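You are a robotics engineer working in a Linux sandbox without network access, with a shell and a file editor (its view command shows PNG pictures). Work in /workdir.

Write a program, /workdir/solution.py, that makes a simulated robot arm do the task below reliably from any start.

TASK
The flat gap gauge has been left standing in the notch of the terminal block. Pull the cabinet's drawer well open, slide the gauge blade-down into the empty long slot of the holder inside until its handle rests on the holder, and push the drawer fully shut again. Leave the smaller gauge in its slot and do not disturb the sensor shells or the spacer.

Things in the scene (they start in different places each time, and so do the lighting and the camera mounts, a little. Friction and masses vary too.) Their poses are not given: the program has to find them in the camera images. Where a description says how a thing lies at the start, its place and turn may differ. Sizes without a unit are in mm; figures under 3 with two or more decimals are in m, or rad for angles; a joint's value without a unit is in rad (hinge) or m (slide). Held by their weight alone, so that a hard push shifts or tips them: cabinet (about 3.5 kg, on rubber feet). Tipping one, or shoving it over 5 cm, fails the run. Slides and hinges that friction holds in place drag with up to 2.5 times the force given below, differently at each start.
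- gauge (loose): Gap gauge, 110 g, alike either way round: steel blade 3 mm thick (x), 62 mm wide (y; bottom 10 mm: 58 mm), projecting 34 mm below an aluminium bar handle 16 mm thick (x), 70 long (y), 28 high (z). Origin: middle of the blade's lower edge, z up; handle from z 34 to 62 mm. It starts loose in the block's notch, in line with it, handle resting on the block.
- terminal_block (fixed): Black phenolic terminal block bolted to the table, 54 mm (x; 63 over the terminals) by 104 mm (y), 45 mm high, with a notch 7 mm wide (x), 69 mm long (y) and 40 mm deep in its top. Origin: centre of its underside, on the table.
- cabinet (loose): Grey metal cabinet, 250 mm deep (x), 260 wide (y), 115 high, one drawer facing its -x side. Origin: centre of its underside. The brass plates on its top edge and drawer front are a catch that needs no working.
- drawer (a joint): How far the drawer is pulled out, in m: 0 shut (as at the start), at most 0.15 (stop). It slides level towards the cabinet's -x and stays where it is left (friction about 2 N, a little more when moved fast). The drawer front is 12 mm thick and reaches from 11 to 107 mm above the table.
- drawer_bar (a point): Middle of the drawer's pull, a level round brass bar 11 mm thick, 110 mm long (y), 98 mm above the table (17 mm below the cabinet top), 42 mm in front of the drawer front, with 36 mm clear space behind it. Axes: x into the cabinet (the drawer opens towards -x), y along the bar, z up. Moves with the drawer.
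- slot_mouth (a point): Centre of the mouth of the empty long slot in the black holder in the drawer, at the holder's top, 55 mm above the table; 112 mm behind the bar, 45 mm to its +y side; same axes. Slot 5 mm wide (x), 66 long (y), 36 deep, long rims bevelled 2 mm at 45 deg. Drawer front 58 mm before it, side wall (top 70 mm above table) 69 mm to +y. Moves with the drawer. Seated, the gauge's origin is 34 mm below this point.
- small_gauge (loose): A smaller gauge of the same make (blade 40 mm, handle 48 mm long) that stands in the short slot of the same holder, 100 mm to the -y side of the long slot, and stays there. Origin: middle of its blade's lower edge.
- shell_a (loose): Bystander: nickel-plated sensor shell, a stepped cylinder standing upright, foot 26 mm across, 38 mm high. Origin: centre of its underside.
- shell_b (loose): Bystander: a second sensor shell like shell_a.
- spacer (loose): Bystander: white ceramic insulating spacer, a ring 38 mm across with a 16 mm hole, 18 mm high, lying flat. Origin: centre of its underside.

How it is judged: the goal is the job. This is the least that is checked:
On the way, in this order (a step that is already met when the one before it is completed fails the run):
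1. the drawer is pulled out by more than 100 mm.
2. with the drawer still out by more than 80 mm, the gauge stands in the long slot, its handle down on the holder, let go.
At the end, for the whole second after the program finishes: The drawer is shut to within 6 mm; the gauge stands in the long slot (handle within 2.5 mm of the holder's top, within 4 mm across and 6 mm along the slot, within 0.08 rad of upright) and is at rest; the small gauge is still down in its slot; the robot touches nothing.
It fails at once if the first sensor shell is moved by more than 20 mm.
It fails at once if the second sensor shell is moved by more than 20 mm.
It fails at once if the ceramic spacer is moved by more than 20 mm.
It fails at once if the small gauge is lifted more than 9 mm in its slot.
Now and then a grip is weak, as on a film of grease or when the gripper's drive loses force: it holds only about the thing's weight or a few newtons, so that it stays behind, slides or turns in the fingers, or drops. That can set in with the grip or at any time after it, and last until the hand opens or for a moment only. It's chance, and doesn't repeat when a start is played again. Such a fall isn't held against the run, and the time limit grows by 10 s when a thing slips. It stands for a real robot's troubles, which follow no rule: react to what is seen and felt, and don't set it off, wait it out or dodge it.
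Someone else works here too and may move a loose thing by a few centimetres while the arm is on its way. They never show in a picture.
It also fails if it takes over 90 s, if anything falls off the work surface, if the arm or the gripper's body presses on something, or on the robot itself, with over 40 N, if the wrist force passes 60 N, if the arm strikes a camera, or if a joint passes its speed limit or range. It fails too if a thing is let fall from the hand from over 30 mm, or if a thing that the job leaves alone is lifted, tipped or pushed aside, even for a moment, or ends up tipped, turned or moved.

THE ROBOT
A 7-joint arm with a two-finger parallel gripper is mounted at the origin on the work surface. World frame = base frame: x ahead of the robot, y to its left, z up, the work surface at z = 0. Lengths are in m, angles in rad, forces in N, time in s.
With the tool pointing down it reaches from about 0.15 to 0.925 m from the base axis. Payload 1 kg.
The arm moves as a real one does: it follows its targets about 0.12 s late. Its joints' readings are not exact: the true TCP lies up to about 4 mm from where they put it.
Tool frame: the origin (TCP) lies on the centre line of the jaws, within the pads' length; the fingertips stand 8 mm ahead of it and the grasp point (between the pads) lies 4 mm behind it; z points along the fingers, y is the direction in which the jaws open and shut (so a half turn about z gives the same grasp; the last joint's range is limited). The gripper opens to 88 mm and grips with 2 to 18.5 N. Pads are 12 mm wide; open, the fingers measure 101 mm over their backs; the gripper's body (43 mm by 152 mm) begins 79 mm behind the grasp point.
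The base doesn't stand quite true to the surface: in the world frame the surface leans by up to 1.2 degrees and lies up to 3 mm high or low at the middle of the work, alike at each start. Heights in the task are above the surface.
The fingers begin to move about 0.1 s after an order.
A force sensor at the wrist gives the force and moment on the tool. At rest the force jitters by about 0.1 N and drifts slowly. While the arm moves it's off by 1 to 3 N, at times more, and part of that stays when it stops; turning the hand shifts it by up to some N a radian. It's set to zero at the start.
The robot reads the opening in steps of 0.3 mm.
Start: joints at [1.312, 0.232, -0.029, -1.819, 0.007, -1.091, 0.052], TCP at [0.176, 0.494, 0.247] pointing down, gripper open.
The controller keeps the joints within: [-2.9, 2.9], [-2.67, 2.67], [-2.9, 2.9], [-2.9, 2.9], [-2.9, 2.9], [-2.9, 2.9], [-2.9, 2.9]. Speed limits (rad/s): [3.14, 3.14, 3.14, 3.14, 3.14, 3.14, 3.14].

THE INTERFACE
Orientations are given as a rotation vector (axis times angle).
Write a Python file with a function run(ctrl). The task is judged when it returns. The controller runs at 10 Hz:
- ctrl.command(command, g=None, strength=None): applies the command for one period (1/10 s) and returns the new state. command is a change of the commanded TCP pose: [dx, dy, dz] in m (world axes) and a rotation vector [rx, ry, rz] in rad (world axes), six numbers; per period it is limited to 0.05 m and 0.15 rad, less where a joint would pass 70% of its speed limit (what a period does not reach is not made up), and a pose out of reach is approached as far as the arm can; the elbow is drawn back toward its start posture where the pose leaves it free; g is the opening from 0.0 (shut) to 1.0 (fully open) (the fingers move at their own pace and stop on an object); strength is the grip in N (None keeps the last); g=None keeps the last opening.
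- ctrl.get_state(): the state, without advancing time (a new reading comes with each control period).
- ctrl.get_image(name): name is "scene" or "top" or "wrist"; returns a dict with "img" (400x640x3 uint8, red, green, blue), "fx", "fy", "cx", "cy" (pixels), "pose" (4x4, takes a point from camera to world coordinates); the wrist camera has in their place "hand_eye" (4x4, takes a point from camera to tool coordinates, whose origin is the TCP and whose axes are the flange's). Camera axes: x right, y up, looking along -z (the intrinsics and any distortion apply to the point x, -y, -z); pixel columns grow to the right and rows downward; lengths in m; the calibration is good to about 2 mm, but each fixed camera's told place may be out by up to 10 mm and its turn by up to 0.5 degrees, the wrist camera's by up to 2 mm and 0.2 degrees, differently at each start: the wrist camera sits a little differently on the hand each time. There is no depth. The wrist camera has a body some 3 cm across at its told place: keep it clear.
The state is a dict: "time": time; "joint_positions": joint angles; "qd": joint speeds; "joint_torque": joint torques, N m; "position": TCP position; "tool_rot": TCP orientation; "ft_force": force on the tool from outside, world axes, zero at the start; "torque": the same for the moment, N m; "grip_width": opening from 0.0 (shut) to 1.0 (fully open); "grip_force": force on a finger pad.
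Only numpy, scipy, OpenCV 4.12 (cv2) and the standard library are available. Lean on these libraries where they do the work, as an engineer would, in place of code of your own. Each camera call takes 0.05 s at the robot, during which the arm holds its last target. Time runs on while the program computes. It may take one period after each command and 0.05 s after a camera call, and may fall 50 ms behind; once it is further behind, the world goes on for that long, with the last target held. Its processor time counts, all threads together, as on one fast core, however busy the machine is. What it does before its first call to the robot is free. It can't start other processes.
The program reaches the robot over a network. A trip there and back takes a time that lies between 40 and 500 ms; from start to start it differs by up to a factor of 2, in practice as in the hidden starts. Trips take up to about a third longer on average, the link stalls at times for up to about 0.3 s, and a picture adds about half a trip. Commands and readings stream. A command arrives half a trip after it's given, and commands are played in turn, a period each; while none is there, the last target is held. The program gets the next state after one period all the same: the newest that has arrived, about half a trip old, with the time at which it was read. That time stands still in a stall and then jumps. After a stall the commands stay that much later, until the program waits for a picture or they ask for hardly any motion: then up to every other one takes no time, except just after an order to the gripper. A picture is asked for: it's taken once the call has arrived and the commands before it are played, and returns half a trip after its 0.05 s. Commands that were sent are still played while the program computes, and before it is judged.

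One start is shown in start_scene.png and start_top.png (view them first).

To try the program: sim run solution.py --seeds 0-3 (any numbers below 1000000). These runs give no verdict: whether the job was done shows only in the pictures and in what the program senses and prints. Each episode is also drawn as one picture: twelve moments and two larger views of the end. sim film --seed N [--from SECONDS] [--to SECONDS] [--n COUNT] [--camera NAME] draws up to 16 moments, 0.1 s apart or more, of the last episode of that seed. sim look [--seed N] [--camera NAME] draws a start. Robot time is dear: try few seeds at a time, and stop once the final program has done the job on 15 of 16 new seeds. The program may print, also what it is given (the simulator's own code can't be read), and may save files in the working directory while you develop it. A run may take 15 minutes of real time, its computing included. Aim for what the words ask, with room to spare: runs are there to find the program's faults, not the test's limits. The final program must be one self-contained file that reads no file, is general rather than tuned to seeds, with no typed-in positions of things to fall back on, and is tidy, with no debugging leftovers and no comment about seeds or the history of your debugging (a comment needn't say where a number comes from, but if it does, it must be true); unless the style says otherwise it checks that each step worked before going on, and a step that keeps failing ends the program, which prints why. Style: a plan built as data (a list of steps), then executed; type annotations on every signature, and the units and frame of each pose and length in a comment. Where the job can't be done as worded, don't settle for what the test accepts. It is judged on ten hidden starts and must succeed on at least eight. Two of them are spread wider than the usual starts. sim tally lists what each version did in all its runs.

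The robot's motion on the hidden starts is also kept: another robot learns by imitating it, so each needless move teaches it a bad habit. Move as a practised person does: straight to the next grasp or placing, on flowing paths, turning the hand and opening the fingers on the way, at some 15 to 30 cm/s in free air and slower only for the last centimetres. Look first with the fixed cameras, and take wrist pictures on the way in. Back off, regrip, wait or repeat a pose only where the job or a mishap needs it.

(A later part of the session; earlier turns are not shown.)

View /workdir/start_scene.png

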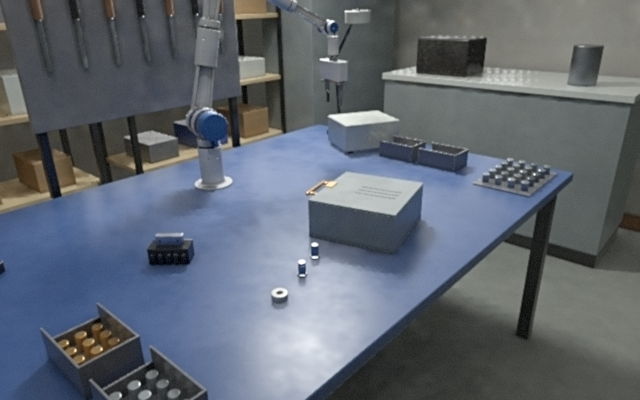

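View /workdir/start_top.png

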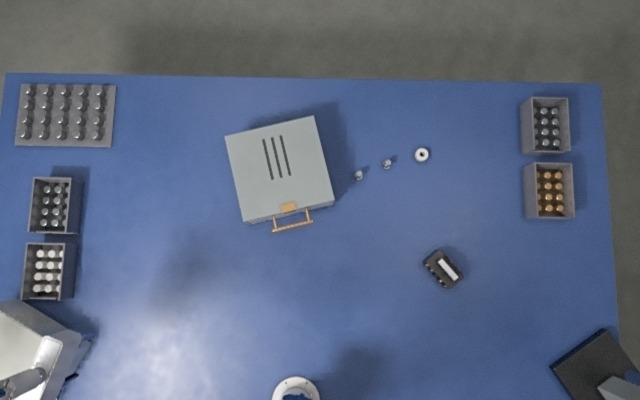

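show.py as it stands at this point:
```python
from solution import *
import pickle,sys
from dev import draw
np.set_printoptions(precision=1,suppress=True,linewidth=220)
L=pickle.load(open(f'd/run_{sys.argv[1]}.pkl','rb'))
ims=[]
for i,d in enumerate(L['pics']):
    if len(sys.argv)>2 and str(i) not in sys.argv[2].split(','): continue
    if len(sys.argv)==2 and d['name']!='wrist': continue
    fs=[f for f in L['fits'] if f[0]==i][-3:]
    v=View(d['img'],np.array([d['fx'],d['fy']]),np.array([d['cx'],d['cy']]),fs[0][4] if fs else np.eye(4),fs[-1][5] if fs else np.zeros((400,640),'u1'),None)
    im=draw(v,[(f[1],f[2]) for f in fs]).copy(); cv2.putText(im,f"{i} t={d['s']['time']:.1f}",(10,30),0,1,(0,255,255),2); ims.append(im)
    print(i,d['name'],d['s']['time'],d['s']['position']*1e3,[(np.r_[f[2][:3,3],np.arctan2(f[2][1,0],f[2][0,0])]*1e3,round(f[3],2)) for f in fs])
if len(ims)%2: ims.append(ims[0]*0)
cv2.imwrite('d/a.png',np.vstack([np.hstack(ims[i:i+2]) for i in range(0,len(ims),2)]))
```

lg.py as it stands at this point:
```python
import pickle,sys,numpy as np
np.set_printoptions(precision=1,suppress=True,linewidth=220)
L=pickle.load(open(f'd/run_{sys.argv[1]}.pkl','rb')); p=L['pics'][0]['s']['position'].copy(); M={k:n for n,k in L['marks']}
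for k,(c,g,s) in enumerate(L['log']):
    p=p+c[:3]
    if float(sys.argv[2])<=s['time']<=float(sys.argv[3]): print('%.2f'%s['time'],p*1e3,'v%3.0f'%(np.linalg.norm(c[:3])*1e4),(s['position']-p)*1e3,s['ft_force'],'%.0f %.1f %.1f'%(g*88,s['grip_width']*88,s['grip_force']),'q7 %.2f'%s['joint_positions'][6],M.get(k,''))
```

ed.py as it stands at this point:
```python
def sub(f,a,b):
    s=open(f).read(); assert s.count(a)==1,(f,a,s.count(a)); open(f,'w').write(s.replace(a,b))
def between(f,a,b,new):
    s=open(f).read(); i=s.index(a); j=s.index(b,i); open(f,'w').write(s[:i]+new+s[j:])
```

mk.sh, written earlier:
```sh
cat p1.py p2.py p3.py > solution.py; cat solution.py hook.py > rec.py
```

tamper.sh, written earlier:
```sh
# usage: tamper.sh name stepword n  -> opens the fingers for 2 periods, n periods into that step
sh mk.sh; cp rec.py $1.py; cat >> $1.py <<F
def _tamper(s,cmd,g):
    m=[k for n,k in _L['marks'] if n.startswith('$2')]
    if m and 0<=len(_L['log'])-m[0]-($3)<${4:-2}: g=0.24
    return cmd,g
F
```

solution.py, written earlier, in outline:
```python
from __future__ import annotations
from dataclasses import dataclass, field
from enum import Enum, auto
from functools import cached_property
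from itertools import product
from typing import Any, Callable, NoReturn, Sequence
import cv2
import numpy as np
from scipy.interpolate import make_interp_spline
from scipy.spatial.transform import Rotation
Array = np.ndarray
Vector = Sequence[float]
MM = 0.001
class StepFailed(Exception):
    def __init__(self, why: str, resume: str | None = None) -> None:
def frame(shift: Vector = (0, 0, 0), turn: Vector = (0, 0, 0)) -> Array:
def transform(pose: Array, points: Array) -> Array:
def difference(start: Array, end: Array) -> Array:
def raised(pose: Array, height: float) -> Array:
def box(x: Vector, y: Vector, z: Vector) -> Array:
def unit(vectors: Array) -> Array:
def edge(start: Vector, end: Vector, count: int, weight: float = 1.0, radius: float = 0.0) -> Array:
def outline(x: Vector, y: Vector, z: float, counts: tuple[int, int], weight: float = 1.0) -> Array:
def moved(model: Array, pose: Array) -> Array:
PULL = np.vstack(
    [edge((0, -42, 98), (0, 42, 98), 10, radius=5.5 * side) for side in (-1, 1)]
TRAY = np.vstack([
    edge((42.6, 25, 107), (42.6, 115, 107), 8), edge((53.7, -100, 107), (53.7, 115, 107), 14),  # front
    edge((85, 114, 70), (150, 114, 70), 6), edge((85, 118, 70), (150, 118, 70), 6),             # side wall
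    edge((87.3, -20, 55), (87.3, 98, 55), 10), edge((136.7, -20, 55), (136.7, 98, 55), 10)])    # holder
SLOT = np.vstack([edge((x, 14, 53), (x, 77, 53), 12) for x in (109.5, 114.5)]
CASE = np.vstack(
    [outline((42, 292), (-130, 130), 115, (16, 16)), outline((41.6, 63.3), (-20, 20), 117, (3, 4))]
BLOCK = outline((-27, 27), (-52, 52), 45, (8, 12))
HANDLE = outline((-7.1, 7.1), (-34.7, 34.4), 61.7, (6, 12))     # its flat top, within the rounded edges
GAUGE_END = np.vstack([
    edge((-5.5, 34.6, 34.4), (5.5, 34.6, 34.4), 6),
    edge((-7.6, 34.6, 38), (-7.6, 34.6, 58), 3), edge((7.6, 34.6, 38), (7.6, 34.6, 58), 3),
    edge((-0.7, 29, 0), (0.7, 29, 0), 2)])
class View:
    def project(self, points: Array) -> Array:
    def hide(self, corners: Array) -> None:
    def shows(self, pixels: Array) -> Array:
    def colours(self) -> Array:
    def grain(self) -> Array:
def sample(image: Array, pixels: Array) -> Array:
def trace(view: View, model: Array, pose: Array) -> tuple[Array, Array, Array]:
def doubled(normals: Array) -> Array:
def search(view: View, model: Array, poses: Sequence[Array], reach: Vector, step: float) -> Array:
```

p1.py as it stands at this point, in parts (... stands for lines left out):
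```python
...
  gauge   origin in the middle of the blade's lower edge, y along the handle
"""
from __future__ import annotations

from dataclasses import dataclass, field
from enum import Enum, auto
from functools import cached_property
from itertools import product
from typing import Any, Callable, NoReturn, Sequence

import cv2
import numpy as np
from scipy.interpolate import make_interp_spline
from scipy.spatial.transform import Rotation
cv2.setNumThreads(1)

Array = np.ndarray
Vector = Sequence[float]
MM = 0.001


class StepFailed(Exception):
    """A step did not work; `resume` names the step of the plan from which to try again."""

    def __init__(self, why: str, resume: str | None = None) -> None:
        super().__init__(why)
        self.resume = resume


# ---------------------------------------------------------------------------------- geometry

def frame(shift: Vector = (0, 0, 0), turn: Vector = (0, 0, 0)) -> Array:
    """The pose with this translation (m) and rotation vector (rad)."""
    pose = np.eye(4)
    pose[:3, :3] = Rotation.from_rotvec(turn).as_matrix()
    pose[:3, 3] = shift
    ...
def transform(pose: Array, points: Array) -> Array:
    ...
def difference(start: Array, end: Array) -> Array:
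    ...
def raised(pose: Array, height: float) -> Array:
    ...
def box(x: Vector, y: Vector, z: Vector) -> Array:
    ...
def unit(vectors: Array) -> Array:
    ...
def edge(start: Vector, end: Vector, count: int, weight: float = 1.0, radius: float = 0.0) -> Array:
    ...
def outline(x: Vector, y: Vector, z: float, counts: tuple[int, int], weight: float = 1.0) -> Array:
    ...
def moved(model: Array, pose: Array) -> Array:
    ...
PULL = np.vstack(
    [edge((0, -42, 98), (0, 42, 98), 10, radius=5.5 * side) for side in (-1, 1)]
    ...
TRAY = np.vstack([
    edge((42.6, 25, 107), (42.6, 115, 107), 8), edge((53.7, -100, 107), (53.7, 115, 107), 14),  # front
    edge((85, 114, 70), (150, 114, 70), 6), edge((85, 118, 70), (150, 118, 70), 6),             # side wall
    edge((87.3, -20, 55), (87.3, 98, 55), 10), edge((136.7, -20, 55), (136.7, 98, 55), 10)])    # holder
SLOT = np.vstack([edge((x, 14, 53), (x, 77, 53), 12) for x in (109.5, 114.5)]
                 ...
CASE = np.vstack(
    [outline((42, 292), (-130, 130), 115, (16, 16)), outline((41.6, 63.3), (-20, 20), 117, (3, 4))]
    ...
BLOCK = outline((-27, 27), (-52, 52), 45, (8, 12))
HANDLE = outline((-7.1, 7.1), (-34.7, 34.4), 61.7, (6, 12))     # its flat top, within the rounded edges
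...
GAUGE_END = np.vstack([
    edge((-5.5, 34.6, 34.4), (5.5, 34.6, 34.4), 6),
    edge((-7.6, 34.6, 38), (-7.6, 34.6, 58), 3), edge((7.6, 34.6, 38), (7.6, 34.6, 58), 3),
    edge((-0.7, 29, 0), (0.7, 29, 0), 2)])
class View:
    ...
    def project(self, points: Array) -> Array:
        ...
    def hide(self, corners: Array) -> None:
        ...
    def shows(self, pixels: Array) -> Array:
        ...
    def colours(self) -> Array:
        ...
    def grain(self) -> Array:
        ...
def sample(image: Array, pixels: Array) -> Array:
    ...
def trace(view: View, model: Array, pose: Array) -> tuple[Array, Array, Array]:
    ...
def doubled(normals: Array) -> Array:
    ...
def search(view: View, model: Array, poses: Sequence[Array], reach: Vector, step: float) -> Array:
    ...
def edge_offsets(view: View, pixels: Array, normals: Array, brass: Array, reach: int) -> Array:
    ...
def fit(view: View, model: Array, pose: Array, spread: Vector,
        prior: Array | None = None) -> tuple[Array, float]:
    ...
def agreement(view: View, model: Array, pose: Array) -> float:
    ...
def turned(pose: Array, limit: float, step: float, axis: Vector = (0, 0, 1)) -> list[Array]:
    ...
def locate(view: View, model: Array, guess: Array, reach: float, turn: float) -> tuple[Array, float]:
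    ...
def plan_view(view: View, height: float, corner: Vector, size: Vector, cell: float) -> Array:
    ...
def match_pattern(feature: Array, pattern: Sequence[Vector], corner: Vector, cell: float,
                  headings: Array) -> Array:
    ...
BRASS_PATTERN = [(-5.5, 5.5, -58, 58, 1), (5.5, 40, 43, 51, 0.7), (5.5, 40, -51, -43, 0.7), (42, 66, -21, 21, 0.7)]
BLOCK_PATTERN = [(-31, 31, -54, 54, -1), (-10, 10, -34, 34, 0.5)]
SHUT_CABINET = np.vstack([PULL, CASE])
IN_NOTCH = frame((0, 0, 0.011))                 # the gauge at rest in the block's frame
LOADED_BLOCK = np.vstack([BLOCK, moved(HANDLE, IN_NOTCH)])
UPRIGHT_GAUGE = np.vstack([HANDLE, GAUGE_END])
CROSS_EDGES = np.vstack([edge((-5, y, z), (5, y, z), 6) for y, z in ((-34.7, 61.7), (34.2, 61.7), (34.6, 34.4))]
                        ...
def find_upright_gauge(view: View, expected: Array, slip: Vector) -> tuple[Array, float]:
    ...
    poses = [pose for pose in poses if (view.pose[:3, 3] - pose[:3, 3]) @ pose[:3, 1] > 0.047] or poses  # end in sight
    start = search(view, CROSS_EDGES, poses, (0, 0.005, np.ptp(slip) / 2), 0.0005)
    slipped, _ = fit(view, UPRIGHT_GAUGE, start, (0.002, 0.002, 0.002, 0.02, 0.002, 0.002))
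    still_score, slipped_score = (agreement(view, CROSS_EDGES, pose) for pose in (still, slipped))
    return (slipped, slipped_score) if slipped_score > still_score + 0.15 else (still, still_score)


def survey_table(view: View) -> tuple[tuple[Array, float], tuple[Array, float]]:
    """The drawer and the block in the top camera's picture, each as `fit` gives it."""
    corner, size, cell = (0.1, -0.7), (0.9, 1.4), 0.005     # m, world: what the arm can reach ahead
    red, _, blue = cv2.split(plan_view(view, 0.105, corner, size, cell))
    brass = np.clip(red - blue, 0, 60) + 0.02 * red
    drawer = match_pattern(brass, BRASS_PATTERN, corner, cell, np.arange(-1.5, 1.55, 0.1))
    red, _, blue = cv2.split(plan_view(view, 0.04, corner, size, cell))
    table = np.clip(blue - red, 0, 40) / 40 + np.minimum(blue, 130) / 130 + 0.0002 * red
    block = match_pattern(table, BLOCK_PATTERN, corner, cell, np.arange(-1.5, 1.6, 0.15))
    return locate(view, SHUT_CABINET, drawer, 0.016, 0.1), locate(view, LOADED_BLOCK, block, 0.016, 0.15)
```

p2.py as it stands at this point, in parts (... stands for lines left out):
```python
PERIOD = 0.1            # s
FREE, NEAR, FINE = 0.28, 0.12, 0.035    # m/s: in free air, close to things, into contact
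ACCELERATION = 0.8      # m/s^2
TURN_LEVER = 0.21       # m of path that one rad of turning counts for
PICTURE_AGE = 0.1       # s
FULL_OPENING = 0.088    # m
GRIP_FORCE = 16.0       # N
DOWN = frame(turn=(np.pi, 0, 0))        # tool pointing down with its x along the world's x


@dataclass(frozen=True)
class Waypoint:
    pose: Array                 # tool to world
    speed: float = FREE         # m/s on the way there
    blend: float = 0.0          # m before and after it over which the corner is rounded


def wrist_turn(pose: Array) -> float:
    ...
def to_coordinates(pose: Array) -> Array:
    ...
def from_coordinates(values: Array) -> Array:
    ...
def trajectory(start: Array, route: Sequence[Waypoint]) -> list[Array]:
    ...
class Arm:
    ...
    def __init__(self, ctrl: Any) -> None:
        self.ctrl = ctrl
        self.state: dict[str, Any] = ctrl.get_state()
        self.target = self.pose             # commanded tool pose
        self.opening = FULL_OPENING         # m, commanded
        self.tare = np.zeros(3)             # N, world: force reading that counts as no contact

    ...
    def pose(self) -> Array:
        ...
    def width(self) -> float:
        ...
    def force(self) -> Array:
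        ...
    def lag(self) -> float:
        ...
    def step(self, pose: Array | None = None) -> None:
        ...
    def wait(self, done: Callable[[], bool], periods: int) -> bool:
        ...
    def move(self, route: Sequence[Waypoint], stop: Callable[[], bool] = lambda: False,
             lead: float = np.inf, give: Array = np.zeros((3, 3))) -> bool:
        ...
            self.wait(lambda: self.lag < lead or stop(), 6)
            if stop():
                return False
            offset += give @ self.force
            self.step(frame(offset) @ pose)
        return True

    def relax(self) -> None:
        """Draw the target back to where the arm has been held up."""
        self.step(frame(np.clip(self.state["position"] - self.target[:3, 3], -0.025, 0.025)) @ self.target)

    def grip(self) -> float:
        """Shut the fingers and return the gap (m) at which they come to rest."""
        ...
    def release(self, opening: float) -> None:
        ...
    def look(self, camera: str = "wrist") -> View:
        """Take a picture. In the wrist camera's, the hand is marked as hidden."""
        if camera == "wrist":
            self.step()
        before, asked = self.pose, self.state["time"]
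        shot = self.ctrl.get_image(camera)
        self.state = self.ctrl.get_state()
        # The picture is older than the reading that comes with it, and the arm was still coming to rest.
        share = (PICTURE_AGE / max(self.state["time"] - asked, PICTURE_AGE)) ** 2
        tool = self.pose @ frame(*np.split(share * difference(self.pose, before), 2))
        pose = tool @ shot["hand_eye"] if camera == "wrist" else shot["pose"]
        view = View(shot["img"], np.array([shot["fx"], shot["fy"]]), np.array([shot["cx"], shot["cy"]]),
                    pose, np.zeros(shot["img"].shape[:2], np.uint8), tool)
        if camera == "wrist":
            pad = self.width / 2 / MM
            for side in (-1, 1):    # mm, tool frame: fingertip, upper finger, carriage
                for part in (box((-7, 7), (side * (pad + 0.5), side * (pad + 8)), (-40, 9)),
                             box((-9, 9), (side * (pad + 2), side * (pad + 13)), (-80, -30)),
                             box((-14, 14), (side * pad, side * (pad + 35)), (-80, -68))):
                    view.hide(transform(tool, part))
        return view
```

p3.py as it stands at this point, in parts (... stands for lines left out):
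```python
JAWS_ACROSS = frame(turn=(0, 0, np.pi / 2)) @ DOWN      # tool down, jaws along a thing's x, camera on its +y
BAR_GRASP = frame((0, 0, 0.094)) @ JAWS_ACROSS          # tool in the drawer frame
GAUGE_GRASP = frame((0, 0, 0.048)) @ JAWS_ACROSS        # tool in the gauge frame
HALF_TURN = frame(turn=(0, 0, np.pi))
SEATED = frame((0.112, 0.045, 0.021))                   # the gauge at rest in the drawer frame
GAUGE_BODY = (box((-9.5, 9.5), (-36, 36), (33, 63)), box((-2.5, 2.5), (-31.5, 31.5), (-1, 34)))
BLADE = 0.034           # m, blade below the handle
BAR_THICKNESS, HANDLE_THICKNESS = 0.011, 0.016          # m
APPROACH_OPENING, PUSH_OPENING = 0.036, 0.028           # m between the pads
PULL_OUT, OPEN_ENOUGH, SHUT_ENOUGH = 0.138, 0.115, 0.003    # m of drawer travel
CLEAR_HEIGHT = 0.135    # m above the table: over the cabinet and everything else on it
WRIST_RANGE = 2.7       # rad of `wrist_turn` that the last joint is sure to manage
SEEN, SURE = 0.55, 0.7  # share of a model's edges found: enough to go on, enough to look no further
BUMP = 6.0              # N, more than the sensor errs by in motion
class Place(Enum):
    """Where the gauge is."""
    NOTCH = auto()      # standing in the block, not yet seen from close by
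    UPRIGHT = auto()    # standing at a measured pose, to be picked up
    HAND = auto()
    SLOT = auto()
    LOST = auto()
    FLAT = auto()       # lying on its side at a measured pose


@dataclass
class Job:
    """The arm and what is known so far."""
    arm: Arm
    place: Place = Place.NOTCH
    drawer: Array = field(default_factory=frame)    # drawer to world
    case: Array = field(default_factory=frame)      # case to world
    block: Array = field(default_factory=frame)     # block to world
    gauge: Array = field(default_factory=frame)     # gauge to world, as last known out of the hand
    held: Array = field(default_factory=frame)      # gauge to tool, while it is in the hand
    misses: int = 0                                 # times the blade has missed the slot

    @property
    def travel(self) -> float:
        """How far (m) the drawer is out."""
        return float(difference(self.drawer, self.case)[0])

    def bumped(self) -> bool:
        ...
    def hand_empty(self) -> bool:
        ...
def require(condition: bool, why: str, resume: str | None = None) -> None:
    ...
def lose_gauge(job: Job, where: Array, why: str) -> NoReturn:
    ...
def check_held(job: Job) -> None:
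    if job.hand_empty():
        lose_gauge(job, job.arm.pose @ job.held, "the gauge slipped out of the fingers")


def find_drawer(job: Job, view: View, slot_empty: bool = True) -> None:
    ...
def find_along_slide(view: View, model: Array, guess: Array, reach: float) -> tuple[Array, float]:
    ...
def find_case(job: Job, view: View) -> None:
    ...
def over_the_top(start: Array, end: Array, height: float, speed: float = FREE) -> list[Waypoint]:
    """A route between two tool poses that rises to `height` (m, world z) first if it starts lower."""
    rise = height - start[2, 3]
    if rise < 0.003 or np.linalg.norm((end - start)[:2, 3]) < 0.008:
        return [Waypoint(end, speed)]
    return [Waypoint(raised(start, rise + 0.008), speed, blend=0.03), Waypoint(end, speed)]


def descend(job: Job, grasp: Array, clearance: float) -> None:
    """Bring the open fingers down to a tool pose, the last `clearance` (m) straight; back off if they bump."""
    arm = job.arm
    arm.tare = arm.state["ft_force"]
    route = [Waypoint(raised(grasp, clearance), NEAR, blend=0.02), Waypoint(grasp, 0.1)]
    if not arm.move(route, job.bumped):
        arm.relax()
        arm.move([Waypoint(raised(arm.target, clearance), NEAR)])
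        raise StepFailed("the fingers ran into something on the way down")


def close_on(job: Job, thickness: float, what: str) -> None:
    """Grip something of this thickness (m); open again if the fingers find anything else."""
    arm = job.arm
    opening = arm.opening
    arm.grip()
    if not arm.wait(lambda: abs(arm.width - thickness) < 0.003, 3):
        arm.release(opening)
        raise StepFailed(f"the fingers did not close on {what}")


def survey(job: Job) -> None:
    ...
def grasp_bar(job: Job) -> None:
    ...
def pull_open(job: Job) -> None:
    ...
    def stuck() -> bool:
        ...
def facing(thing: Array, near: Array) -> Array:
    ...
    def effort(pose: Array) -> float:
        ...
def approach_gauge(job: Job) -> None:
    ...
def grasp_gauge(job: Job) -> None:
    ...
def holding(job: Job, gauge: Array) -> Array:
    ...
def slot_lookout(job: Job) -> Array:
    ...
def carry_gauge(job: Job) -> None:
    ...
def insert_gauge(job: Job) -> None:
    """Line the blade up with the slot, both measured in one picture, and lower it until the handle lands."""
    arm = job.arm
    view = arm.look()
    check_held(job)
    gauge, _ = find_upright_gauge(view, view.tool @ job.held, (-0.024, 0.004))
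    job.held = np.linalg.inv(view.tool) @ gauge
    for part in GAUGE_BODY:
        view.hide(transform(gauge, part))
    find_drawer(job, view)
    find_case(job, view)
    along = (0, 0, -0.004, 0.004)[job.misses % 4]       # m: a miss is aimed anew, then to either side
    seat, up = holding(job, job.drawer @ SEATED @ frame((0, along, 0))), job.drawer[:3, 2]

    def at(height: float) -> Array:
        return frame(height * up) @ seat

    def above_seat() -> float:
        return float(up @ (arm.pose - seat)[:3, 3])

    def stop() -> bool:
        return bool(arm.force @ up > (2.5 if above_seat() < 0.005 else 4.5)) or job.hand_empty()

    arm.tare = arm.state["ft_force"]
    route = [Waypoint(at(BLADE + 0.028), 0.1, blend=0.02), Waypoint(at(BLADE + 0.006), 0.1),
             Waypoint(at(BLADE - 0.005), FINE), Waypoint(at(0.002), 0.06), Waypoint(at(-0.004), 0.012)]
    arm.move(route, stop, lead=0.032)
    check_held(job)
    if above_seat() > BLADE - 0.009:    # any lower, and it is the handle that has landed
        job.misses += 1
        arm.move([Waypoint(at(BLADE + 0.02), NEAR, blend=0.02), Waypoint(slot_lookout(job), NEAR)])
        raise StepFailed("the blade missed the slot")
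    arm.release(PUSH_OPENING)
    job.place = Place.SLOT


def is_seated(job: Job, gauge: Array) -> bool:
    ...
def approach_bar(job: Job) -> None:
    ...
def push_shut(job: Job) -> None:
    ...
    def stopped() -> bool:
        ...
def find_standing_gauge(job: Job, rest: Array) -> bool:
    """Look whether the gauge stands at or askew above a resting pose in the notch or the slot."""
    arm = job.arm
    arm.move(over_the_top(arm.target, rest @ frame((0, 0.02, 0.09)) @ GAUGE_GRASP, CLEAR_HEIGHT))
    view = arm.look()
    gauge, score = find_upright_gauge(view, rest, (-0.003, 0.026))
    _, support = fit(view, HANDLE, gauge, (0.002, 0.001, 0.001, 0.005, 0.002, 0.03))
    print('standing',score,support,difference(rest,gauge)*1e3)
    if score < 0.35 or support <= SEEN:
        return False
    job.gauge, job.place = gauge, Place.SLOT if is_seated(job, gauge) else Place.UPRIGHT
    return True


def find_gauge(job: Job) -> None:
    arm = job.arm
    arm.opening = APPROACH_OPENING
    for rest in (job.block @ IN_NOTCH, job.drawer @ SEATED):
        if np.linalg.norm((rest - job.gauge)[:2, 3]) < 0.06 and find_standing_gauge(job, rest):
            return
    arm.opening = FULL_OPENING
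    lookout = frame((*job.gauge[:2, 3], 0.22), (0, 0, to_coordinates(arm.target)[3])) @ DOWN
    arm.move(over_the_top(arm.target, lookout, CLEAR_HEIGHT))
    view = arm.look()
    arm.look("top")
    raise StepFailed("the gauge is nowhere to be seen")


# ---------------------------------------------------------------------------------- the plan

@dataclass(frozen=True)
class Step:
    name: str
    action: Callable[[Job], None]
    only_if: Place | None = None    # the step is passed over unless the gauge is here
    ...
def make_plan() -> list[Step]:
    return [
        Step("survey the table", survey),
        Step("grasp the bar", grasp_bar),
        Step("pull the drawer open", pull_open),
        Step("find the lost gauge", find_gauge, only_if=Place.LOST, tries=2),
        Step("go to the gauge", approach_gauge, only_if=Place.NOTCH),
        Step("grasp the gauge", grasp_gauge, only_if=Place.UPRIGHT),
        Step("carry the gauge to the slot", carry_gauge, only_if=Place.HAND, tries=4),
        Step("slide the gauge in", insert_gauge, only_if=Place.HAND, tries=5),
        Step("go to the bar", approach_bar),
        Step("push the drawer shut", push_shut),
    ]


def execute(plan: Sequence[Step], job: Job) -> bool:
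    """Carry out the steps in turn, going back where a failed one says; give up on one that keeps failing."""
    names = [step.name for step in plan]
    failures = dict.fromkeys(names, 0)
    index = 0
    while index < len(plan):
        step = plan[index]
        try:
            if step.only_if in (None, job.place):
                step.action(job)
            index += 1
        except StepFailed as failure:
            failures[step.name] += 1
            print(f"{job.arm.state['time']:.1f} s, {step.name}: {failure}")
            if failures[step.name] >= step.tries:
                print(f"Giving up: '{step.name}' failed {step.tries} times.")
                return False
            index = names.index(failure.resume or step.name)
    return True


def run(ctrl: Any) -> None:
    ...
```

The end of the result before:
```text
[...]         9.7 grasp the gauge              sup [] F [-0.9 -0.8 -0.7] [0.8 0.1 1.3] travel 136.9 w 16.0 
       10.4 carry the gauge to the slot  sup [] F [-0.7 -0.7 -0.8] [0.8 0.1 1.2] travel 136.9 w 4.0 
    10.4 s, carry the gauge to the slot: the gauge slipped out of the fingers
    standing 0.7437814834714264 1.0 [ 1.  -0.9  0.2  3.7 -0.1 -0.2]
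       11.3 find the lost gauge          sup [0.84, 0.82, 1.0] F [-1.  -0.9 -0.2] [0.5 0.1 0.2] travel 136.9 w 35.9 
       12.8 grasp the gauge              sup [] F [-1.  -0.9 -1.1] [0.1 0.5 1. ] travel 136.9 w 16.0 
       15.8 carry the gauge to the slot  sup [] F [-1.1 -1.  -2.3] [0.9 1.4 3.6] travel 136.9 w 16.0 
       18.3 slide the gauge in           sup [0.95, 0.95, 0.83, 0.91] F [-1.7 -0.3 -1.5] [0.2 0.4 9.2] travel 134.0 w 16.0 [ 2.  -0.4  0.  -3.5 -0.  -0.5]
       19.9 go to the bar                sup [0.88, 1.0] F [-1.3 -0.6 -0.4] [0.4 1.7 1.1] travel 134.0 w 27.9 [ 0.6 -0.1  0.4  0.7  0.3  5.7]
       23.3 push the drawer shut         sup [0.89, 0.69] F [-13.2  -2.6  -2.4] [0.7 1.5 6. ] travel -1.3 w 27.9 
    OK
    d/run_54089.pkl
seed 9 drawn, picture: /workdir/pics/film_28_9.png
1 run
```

```bash
cd /workdir; python3 show.py 84673 3,4; cp d/run_84673.pkl d/drop1.pkl; python3 lg.py 84673 9.9 12
```

View /workdir/d/a.png

```text
3 wrist 11.9917 [461.  -22.6 220.2] []
4 top 12.1667 [460.9 -22.7 220.3] []
9.95 [ 456.5 -206.9  173.2] v245 [ -1.1 -25.6 -50.2] [ 1.1 -0.1 -0.4] 0 16.0 16.0 q7 -2.13 
10.05 [ 456.9 -181.1  181.9] v272 [ -1.1 -45.6 -34.4] [ 1.2 -0.2 -1.2] 0 16.0 16.0 q7 -2.11 
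10.15 [ 457.3 -153.2  183. ] v280 [ -1.  -59.7 -15.5] [ 0.  -0.3 -0.4] 0 16.0 16.0 q7 -2.07 
10.25 [ 457.7 -125.2  183. ] v280 [  0.5 -65.5  -3. ] [1.8 0.1 0. ] 0 16.0 16.0 q7 -2.03 
10.34 [458.1 -97.2 183. ] v280 [  0.5 -68.6   0.9] [ 1.3  0.1 -0.8] 21 16.0 16.0 q7 -1.99 
10.45 [458.6 -69.2 183. ] v280 [ -0.2 -66.    1.6] [ 0.3 -0.2 -1.2] 21 16.0 16.0 q7 -1.93 
10.54 [459.  -41.2 183. ] v280 [  0.  -68.3   1.8] [-0.2  0.5 -0.3] 0 19.6 0.0 q7 -1.88 
10.65 [459.4 -13.2 183. ] v280 [  0.3 -66.    2. ] [0.7 0.4 0.6] 0 21.0 0.0 q7 -1.82 
10.74 [459.8  14.8 183. ] v280 [  0.3 -68.3   2. ] [ 0.6 -0.7  0.5] 0 13.6 0.0 q7 -1.77 
10.85 [460.2  42.7 183. ] v280 [  0.4 -65.9   2. ] [-0.3  0.3 -0.3] 0 1.7 0.0 q7 -1.72 
10.94 [460.3  40.  184.5] v 31 [  0.9 -37.6   0.5] [-1.4  0.  -0.4] 88 0.3 0.0 q7 -1.67 find the lost gauge
11.02 [460.3  32.  189. ] v 92 [ 1.2 -8.7 -4.1] [ 1.   1.1 -0.6] 88 0.3 0.0 q7 -1.63 
11.02 [460.5  18.5 196.6] v154 [  1.1   4.8 -11.6] [ 1.   1.1 -0.6] 88 0.3 0.0 q7 -1.63 
11.23 [460.6   1.1 206.4] v200 [ -0.6  35.2 -19. ] [ 0.2 -0.   0.2] 88 23.6 0.0 q7 -1.61 
11.34 [460.8 -12.4 214. ] v154 [ -0.4  45.  -24.5] [ 0.8 -0.2 -0.3] 88 43.6 0.0 q7 -1.62 
11.45 [460.8 -20.4 218.5] v 92 [ -0.7  44.9 -24.6] [ 0.5  0.7 -0.5] 88 63.8 0.0 q7 -1.64 
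11.55 [460.9 -23.1 220. ] v 31 [ -0.2  32.6 -17.7] [0.8 0.2 0.1] 88 82.1 0.0 q7 -1.67 
11.65 [460.9 -23.1 220. ] v  0 [ 0.3 17.6 -9.3] [ 1.  -0.3 -0.4] 88 87.1 0.0 q7 -1.70
```

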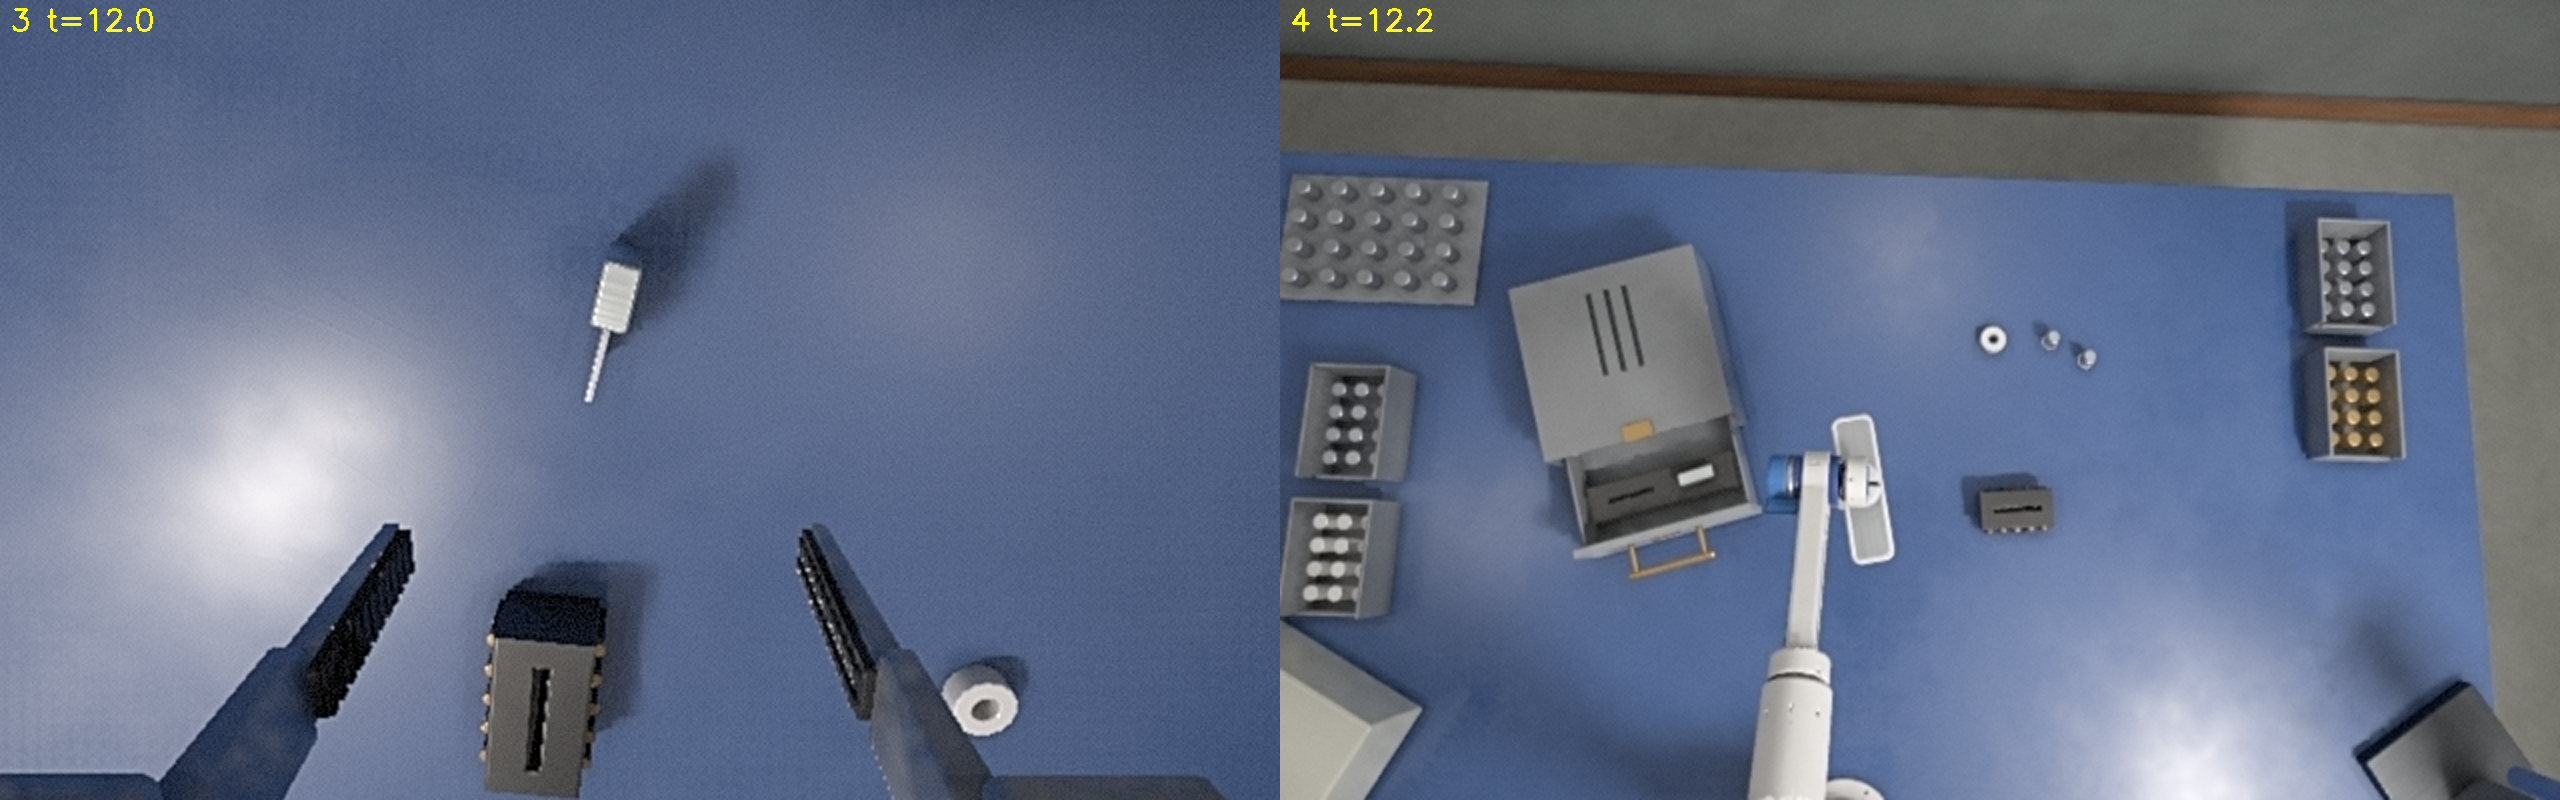

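```bash
cd /workdir; sh tamper.sh drop carry 8; sim run drop.py --seeds 10 | tail -5| cut -c1-190; cp d/run_9114.pkl d/drop2.pkl; python3 -c "
import pickle,cv2,numpy as np
a=pickle.load(open('d/drop1.pkl','rb'))['pics'][3]['img']; b=pickle.load(open('d/drop2.pkl','rb'))['pics'][-2]['img']
cv2.imwrite('d/a.png',np.hstack([cv2.resize(a[110:210,270:350],None,fx=8,fy=8,interpolation=cv2.INTER_CUBIC),cv2.resize(b,None,fx=2,fy=2)])[...,::-1])"
```

View /workdir/d/a.png

```text
    Giving up: 'find the lost gauge' failed 2 times.
    FAILED
    d/run_9114.pkl
seed 10 drawn, picture: /workdir/pics/film_29_10.png
1 run
```

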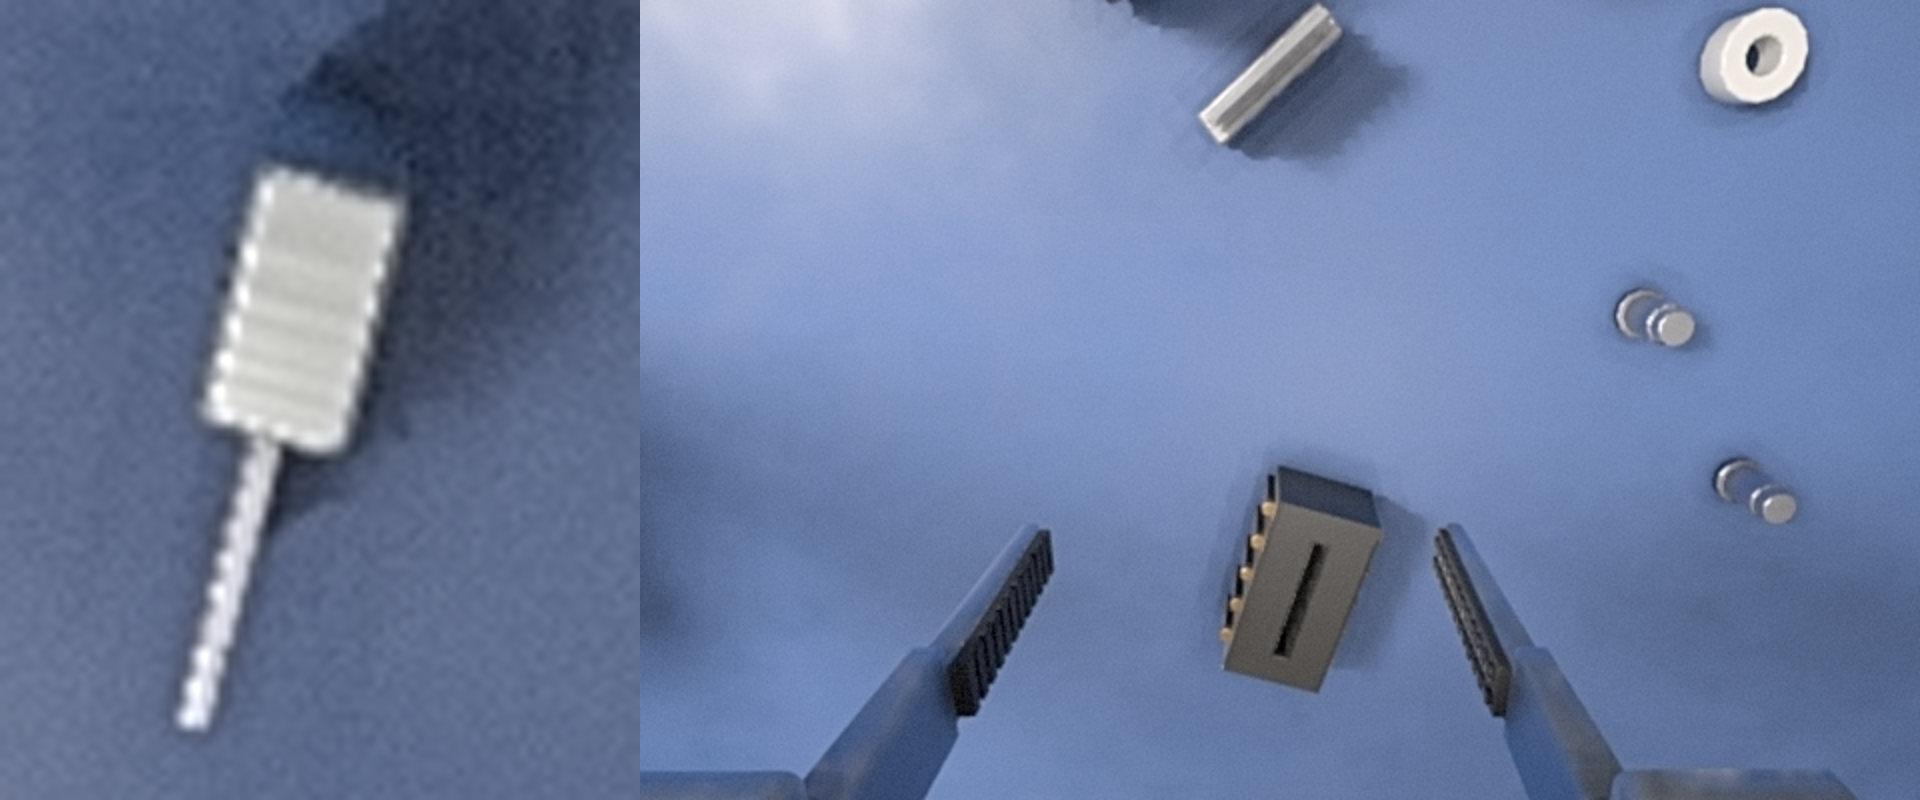

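```bash
cd /workdir; python3 - <<'E'
from ed import *
sub('p1.py','def survey_table','''@dataclass(frozen=True)
class Lie:
    """A way for the gauge to rest on the table, in a level frame under the middle of its handle.

    A quarter turn about that frame's y brings the blade a quarter turn nearer to pointing down.
    """
    gauge: Array        # gauge to that frame
    edges: Array        # those seen from above, gauge frame
    width: float        # m, of the handle along y
    grip_height: float  # m above the table


def lying(height: float, turn: Vector) -> Array:
    """The gauge with the middle of its handle at `height` (m), turned about x, then y, then z (degrees)."""
    return frame((0, 0, height), Rotation.from_euler("xyz", turn, degrees=True).as_rotvec()) @ frame((0, 0, -0.048))


def polyline(*corners: Vector) -> Array:
    """Edges from corner to corner (mm), sampled every 5 mm."""
    return np.vstack([edge(a, b, round(np.linalg.norm(np.subtract(a, b)) / 5)) for a, b in pairwise(corners)])


FLAT = Lie(lying(0.008, (0, -90, 0)), np.vstack([
    polyline((8, -35, 34), (8, -35, 62), (8, 35, 62), (8, 35, 34), (8, -35, 34)),
    polyline((1.5, -31, 32), (1.5, -31, 10), (1.5, -29, 0), (1.5, 29, 0), (1.5, 31, 10), (1.5, 31, 32))]), 0.070, 0.016)
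ON_END = Lie(lying(0.035, (90, 0, -90)), np.vstack([
    polyline((-7.5, 35, 34), (-7.5, 35, 62), (7.5, 35, 62), (7.5, 35, 34), (-7.5, 35, 34)),
    polyline((-1.5, 31, 33), (-1.5, 31, 1)), polyline((1.5, 31, 33), (1.5, 31, 1))]), 0.016, 0.037)
BLADE_UP = Lie(lying(0.014, (180, 0, 90)), np.vstack([
    polyline((-7.5, -35, 34), (-7.5, 35, 34), (7.5, 35, 34), (7.5, -35, 34), (-7.5, -35, 34)),
    polyline((-1.5, -29, 0), (-1.5, 29, 0)), polyline((1.5, -29, 0), (1.5, 29, 0))]), 0.016, 0.018)


def find_fallen_gauge(view: View, around: Array) -> tuple[float, Lie, Array]:
    """Seek the gauge on the table around a level pose, seen from straight above.

    Returns the `agreement` of the best match, the way it lies, and that lie's frame in the world.
    """
    matches = []
    for lie in (FLAT, ON_END, BLADE_UP):
        model = moved(lie.edges, lie.gauge)
        rough = search(view, model, turned(around, np.pi, 0.13), (0.16, 0.16, 0), 0.003)
        spot, _ = locate(view, model, rough, 0.004, 0.1)
        matches.append((agreement(view, model, spot), lie, spot))
    return max(matches, key=lambda match: match[0])


def survey_table''')
sub('p1.py','import product','import pairwise, product')
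sub('p2.py','    def relax(self)','''    def reach(self, route: Sequence[Waypoint]) -> bool:
        """Follow a route that the joints may be too slow for, make up what is left, and tell if it is there."""
        goal = route[-1].pose

        def there() -> bool:
            error = difference(self.pose, goal)
            return bool(np.linalg.norm(error[:3]) < 0.003 and np.linalg.norm(error[3:]) < 0.015)

        for _ in range(3):
            self.move(route)
            if self.wait(there, 8):
                return True
            self.target, route = self.pose, [Waypoint(goal, NEAR)]
        self.target = self.pose
        return False

    def relax(self)''')
sub('p2.py','''        self.tare = np''','''        self.hand_eye = np.eye(4)           # wrist camera to tool, known from its first picture on
        self.tare = np''')
sub('p2.py','''        pose = tool @ shot["hand_eye"] if camera''','''        self.hand_eye = shot.get("hand_eye", self.hand_eye)
        pose = tool @ self.hand_eye if camera''')
sub('p3.py','''    FLAT = auto()       # lying on its side at a measured pose''','''    UPSIDE_DOWN = auto()    # on the table at a measured pose, blade up
    TOPPLED = auto()        # on the table at a measured pose, blade level''')
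sub('p3.py','''    misses: int''','''    lie: Lie = FLAT                                 # how the gauge rests after a fall
    misses: int''')
sub('p3.py','job.arm.pose @ job.held, "the gauge slipped','job.arm.target @ job.held, "the gauge slipped')
sub('p3.py',"    print('standing',score,support,difference(rest,gauge)*1e3)\n","")
between('p3.py','def find_gauge','# ---------------------------------------------------------------------------------- the plan','''def obstacles(job: Job) -> list[tuple[Array, Array]]:
    """The block, the case and the drawer: a pose and the corners of a box (own frame) for each."""
    return [(job.block, box((-32, 32), (-52, 52), (0, 45))), (job.case, box((42, 292), (-130, 130), (0, 118))),
            (job.drawer, box((42, 200), (-125, 125), (0, 107))), (job.drawer, box((-6, 42), (-61, 61), (0, 104)))]


def find_gauge(job: Job) -> None:
    """Look for the gauge in the notch or the slot if it was lost there, and else on the table."""
    arm = job.arm
    arm.opening = APPROACH_OPENING
    for rest in (job.block @ IN_NOTCH, job.drawer @ SEATED):
        if np.linalg.norm((rest - job.gauge)[:2, 3]) < 0.06 and find_standing_gauge(job, rest):
            return
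    arm.opening = FULL_OPENING
    x, y = job.gauge[:2, 3]
    landmarks = np.array([job.block[:3, 3], job.drawer[:3, 3]])
    table = np.average(landmarks[:, 2], weights=1 / (np.linalg.norm(landmarks[:, :2] - (x, y), axis=1) + 0.01))
    camera = frame((x, y, 0.38), (0, 0, np.arctan2(job.drawer[1, 0], job.drawer[0, 0])))    # looking straight down
    arm.reach(over_the_top(arm.target, camera @ np.linalg.inv(arm.hand_eye), CLEAR_HEIGHT))
    view = arm.look()
    for pose, corners in obstacles(job):
        view.hide(transform(pose, corners * 1.03))
    score, job.lie, spot = find_fallen_gauge(view, frame((x, y, table)))
    print('fallen',score,[FLAT,ON_END,BLADE_UP].index(job.lie),spot[:3,3]*1e3,np.arctan2(spot[1,0],spot[0,0]))
    require(score > 0.5, "the gauge is neither in the notch or the slot nor clear to see on the table")
    job.gauge, job.place = spot @ job.lie.gauge, Place.UPSIDE_DOWN if job.lie is BLADE_UP else Place.TOPPLED


def has_room(job: Job, tool: Array) -> bool:
    """Whether the hand in this pose keeps clear of the block and the cabinet."""
    extents = [((-7, 7), (-12 - job.lie.width / 2 / MM - 10, 12 + job.lie.width / 2 / MM + 10), (-80, 0)),
               ((-22, 22), (-76, 76), (-140, -83)), ((69, 99), (-8, 23), (-155, -125)),
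               ((-45, 45), (-45, 45), (-260, -140))]    # mm, tool frame: fingers, body, camera, wrist
    points = transform(tool, np.vstack([box(*(np.linspace(*span, 7) for span in part)) for part in extents]))
    for pose, corners in obstacles(job):
        local = transform(np.linalg.inv(pose), points)
        if ((local > corners.min(axis=0) - 0.004) & (local < corners.max(axis=0) + 0.004)).all(axis=1).any():
            return False
    return True


def pick_up_fallen(job: Job, goals: Sequence[Array]) -> Array:
    """Take the fallen gauge with the hand leaning 45 degrees and carry it over the easiest of some poses.

    The goals are gauge poses a quarter turn on, where the hand leans the other way. Returns the
    tool pose that puts the gauge at the chosen one.
    """
    arm, lie = job.arm, job.lie
    spot = job.gauge @ np.linalg.inv(lie.gauge)
    leaning = frame((-0.004, 0, lie.grip_height), (0, -np.pi / 4, 0)) @ DOWN @ frame((0, 0, 0.004))
    options = []
    for side, spin, goal in product((np.eye(4), HALF_TURN)[:1 + (lie is BLADE_UP)], (np.eye(4), HALF_TURN), goals):
        grasp, held = spot @ side @ leaning @ spin, np.linalg.inv(leaning @ spin) @ lie.gauge
        options.append((grasp, held, goal @ np.linalg.inv(held)))

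    def twist(option: tuple[Array, Array, Array]) -> float:
        return max(abs(wrist_turn(option[0])), abs(wrist_turn(option[2])))

    options = [o for o in options if twist(o) < WRIST_RANGE - 0.3 and has_room(job, o[0]) and has_room(job, o[2])]
    require(bool(options), "the hand has no room to pick up the gauge where it fell")
    grasp, job.held, put = min(options, key=twist)
    arm.opening = min(lie.width + 0.026, FULL_OPENING)
    height = CLEAR_HEIGHT + 0.045
    require(arm.reach(over_the_top(arm.target, raised(grasp, CLEAR_HEIGHT - grasp[2, 3]), height)),
            "the arm cannot lean the hand over the gauge")
    try:
        descend(job, grasp, 0.06, 0.06)
        close_on(job, lie.width, "the fallen gauge")
    except StepFailed as failure:
        lose_gauge(job, job.gauge, str(failure))
    arrived = arm.reach([Waypoint(raised(grasp, height - grasp[2, 3]), blend=0.04),
                         Waypoint(raised(put, height - put[2, 3]), 0.2, blend=0.04), Waypoint(raised(put, 0.05), NEAR)])
    if arm.width < lie.width - 0.004:
        lose_gauge(job, spot, "the gauge slipped out of the fingers")
    if not arrived:
        raise StepFailed("the arm cannot turn the gauge", final=True)
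    return put


def lower(job: Job, goal: Array) -> float:
    """Go slowly down to a tool pose or until something is felt; return the height (m) left to go."""
    arm = job.arm
    arm.tare = arm.state["ft_force"]

    def felt() -> bool:
        return bool(arm.force[2] > 3)

    if not arm.move([Waypoint(goal, FINE)], felt, lead=0.014):
        arm.relax()
    arm.wait(lambda: arm.lag < 0.003, 4)
    return float(arm.pose[2, 3] - goal[2, 3])


def let_go_of_fallen(job: Job) -> None:
    arm = job.arm
    arm.release(min(job.lie.width + 0.02, FULL_OPENING))
    arm.move([Waypoint(raised(arm.target, CLEAR_HEIGHT - arm.target[2, 3]), NEAR)])


def turn_onto_end(job: Job) -> None:
    """Pick up the gauge that stands blade up, and set it down in the same place on its end."""
    spot = job.gauge @ np.linalg.inv(BLADE_UP.gauge)
    quarter_on = frame((0, 0, 0.035), (0, np.pi / 2, 0)) @ frame((0, 0, -0.014)) @ BLADE_UP.gauge
    lower(job, pick_up_fallen(job, [pose @ quarter_on for pose in turned(spot, np.pi, np.pi / 4)]))
    let_go_of_fallen(job)
    job.place = Place.LOST


def stand_in_notch(job: Job) -> None:
    """Pick up the toppled gauge and stand it in the notch, feeling for the notch if need be."""
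    arm = job.arm
    put = pick_up_fallen(job, [job.block @ side @ IN_NOTCH for side in (np.eye(4), HALF_TURN)])
    lean = unit(put[:3, 2] * (1, 1, 0))     # the one direction in which the fingers do not centre the gauge
    for offset in (0, 0.004, -0.004, 0.008, -0.008, 0.012, -0.012):     # m
        aim = frame(offset * lean) @ put
        arm.move([Waypoint(raised(arm.target, aim[2, 3] + BLADE + 0.01 - arm.target[2, 3]), NEAR, blend=0.003),
                  Waypoint(raised(aim, BLADE + 0.01), 0.06)])
        if lower(job, raised(aim, 0.004)) < 0.016:
            let_go_of_fallen(job)
            job.place = Place.NOTCH
            return
    raise StepFailed("the blade does not go into the notch", final=True)


''')
between('p1.py','class StepFailed','# ------','''class StepFailed(Exception):
    """A step did not work. `resume` names the step to go back to; `final` says not to try again."""

    def __init__(self, why: str, resume: str | None = None, final: bool = False) -> None:
        super().__init__(why)
        self.resume, self.final = resume, final


''')
sub('p3.py','''            if failures[step.name] >= step.tries:
                print(f"Giving up: '{step.name}' failed {step.tries} times.")''','''            if failure.final or failures[step.name] >= step.tries:
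                print(f"Giving up on '{step.name}' after {failures[step.name]} failure(s): {failure}")''')
sub('p3.py','''        Step("go to the gauge"''','''        Step("turn it onto its end", turn_onto_end, only_if=Place.UPSIDE_DOWN, tries=2),
        Step("find it again", find_gauge, only_if=Place.LOST, tries=2),
        Step("stand it in the notch", stand_in_notch, only_if=Place.TOPPLED, tries=2),
        Step("go to the gauge"''')
sub('p3.py','Step("grasp the gauge", grasp_gauge, only_if=Place.UPRIGHT)','Step("grasp the gauge", grasp_gauge, only_if=Place.UPRIGHT, tries=3)')
sub('p3.py',', tries=3)',')')
sub('p3.py','clearance: float) -> None:','clearance: float, speed: float = 0.1) -> None:')
sub('p3.py','Waypoint(grasp, 0.1)]','Waypoint(grasp, speed)]')
sub('p1.py','''@dataclass(frozen=True)
class Lie''','''@dataclass(frozen=True, eq=False)
class Lie''')
sub('p3.py','''    job.place = Place.SLOT


def is_seated''','''    job.place = Place.SLOT


def is_seated''')
sub('p3.py','''    arm = job.arm
    arm.opening = PUSH_OPENING
''','''    arm = job.arm
    require(job.place is Place.SLOT, "the gauge has not been put in its slot", resume="find the lost gauge")
    arm.opening = PUSH_OPENING
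''')
E
sh mk.sh; python3 -c "
from solution import *
np.set_printoptions(precision=3,suppress=True)
for l in (FLAT,ON_END,BLADE_UP): print(l.gauge, moved(l.edges,l.gauge)[:,2].min())
"; sh tamper.sh drop carry 10; sim run drop.py --seeds 8 | cut -c1-190
```

```text
[[ 0.     0.    -1.     0.048]
 [ 0.     1.     0.     0.   ]
 [ 1.     0.     0.     0.008]
 [ 0.     0.     0.     1.   ]] 0.00949999999999999
[[ 0.     0.    -1.     0.048]
 [-1.     0.    -0.     0.   ]
 [ 0.     1.     0.     0.035]
 [ 0.     0.     0.     1.   ]] 0.06599999999999999
[[ 0.     1.     0.    -0.   ]
 [ 1.     0.    -0.     0.   ]
 [-0.     0.    -1.     0.062]
 [ 0.     0.     0.     1.   ]] 0.027999999999999997
seed 8: ran (14.62 s, 1.17 s of it while the program computed)
  peaks (forces smoothed over 0.04 s; joint_speed as a share of its limit): {'wrist_N': 7.74, 'joint_speed': 0.41}
  printed:
        0.2 survey the table             sup [0.97, 0.87] F [0. 0. 0.] [0. 0. 0.] travel 0.0 w 88.1 
        3.8 grasp the bar                sup [0.85] F [-2.7 -1.3 -0.9] [1.6 1.5 6.4] travel 0.0 w 10.3 
        5.2 pull the drawer open         sup [] F [-3.4 -2.  -4.4] [6.6 3.  6.7] travel 135.9 w 10.3 
        8.0 go to the gauge              sup [0.85, 0.78] F [-0.5 -1.2 -1.6] [2.2 0.7 1.3] travel 135.9 w 35.9 
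        9.2 grasp the gauge              sup [] F [-0.5 -0.4 -0.6] [1.2 0.8 3.7] travel 135.9 w 16.0 
       10.8 carry the gauge to the slot  sup [] F [-0.3 -0.7 -1.5] [1.8 0.5 2.5] travel 135.9 w 1.7 
    10.8 s, carry the gauge to the slot: the gauge slipped out of the fingers
    fallen 0.9583441930336803 1 [453.8   7.2  -2.7] -1.6514332521324813
       12.2 find the lost gauge          sup [0.2, 1.0, 0.5] F [-1.4 -0.5 -0.6] [1.2 1.2 0.3] travel 135.9 w 88.1 
       12.2 stand it in the notch        sup [] F [0. 0. 0.] [0. 0. 0.] travel 135.9 w 88.1 
    12.2 s, stand it in the notch: the hand has no room to pick up the gauge where it fell
       12.2 stand it in the notch        sup [] F [0. 0. 0.] [0. 0. 0.] travel 135.9 w 88.1 
    12.2 s, stand it in the notch: the hand has no room to pick up the gauge where it fell
    Giving up on 'stand it in the notch' after 2 failure(s): the hand has no room to pick up the gauge where it fell
    FAILED
    d/run_84673.pkl
seed 8 drawn, picture: /workdir/pics/film_30_8.png
1 run
```

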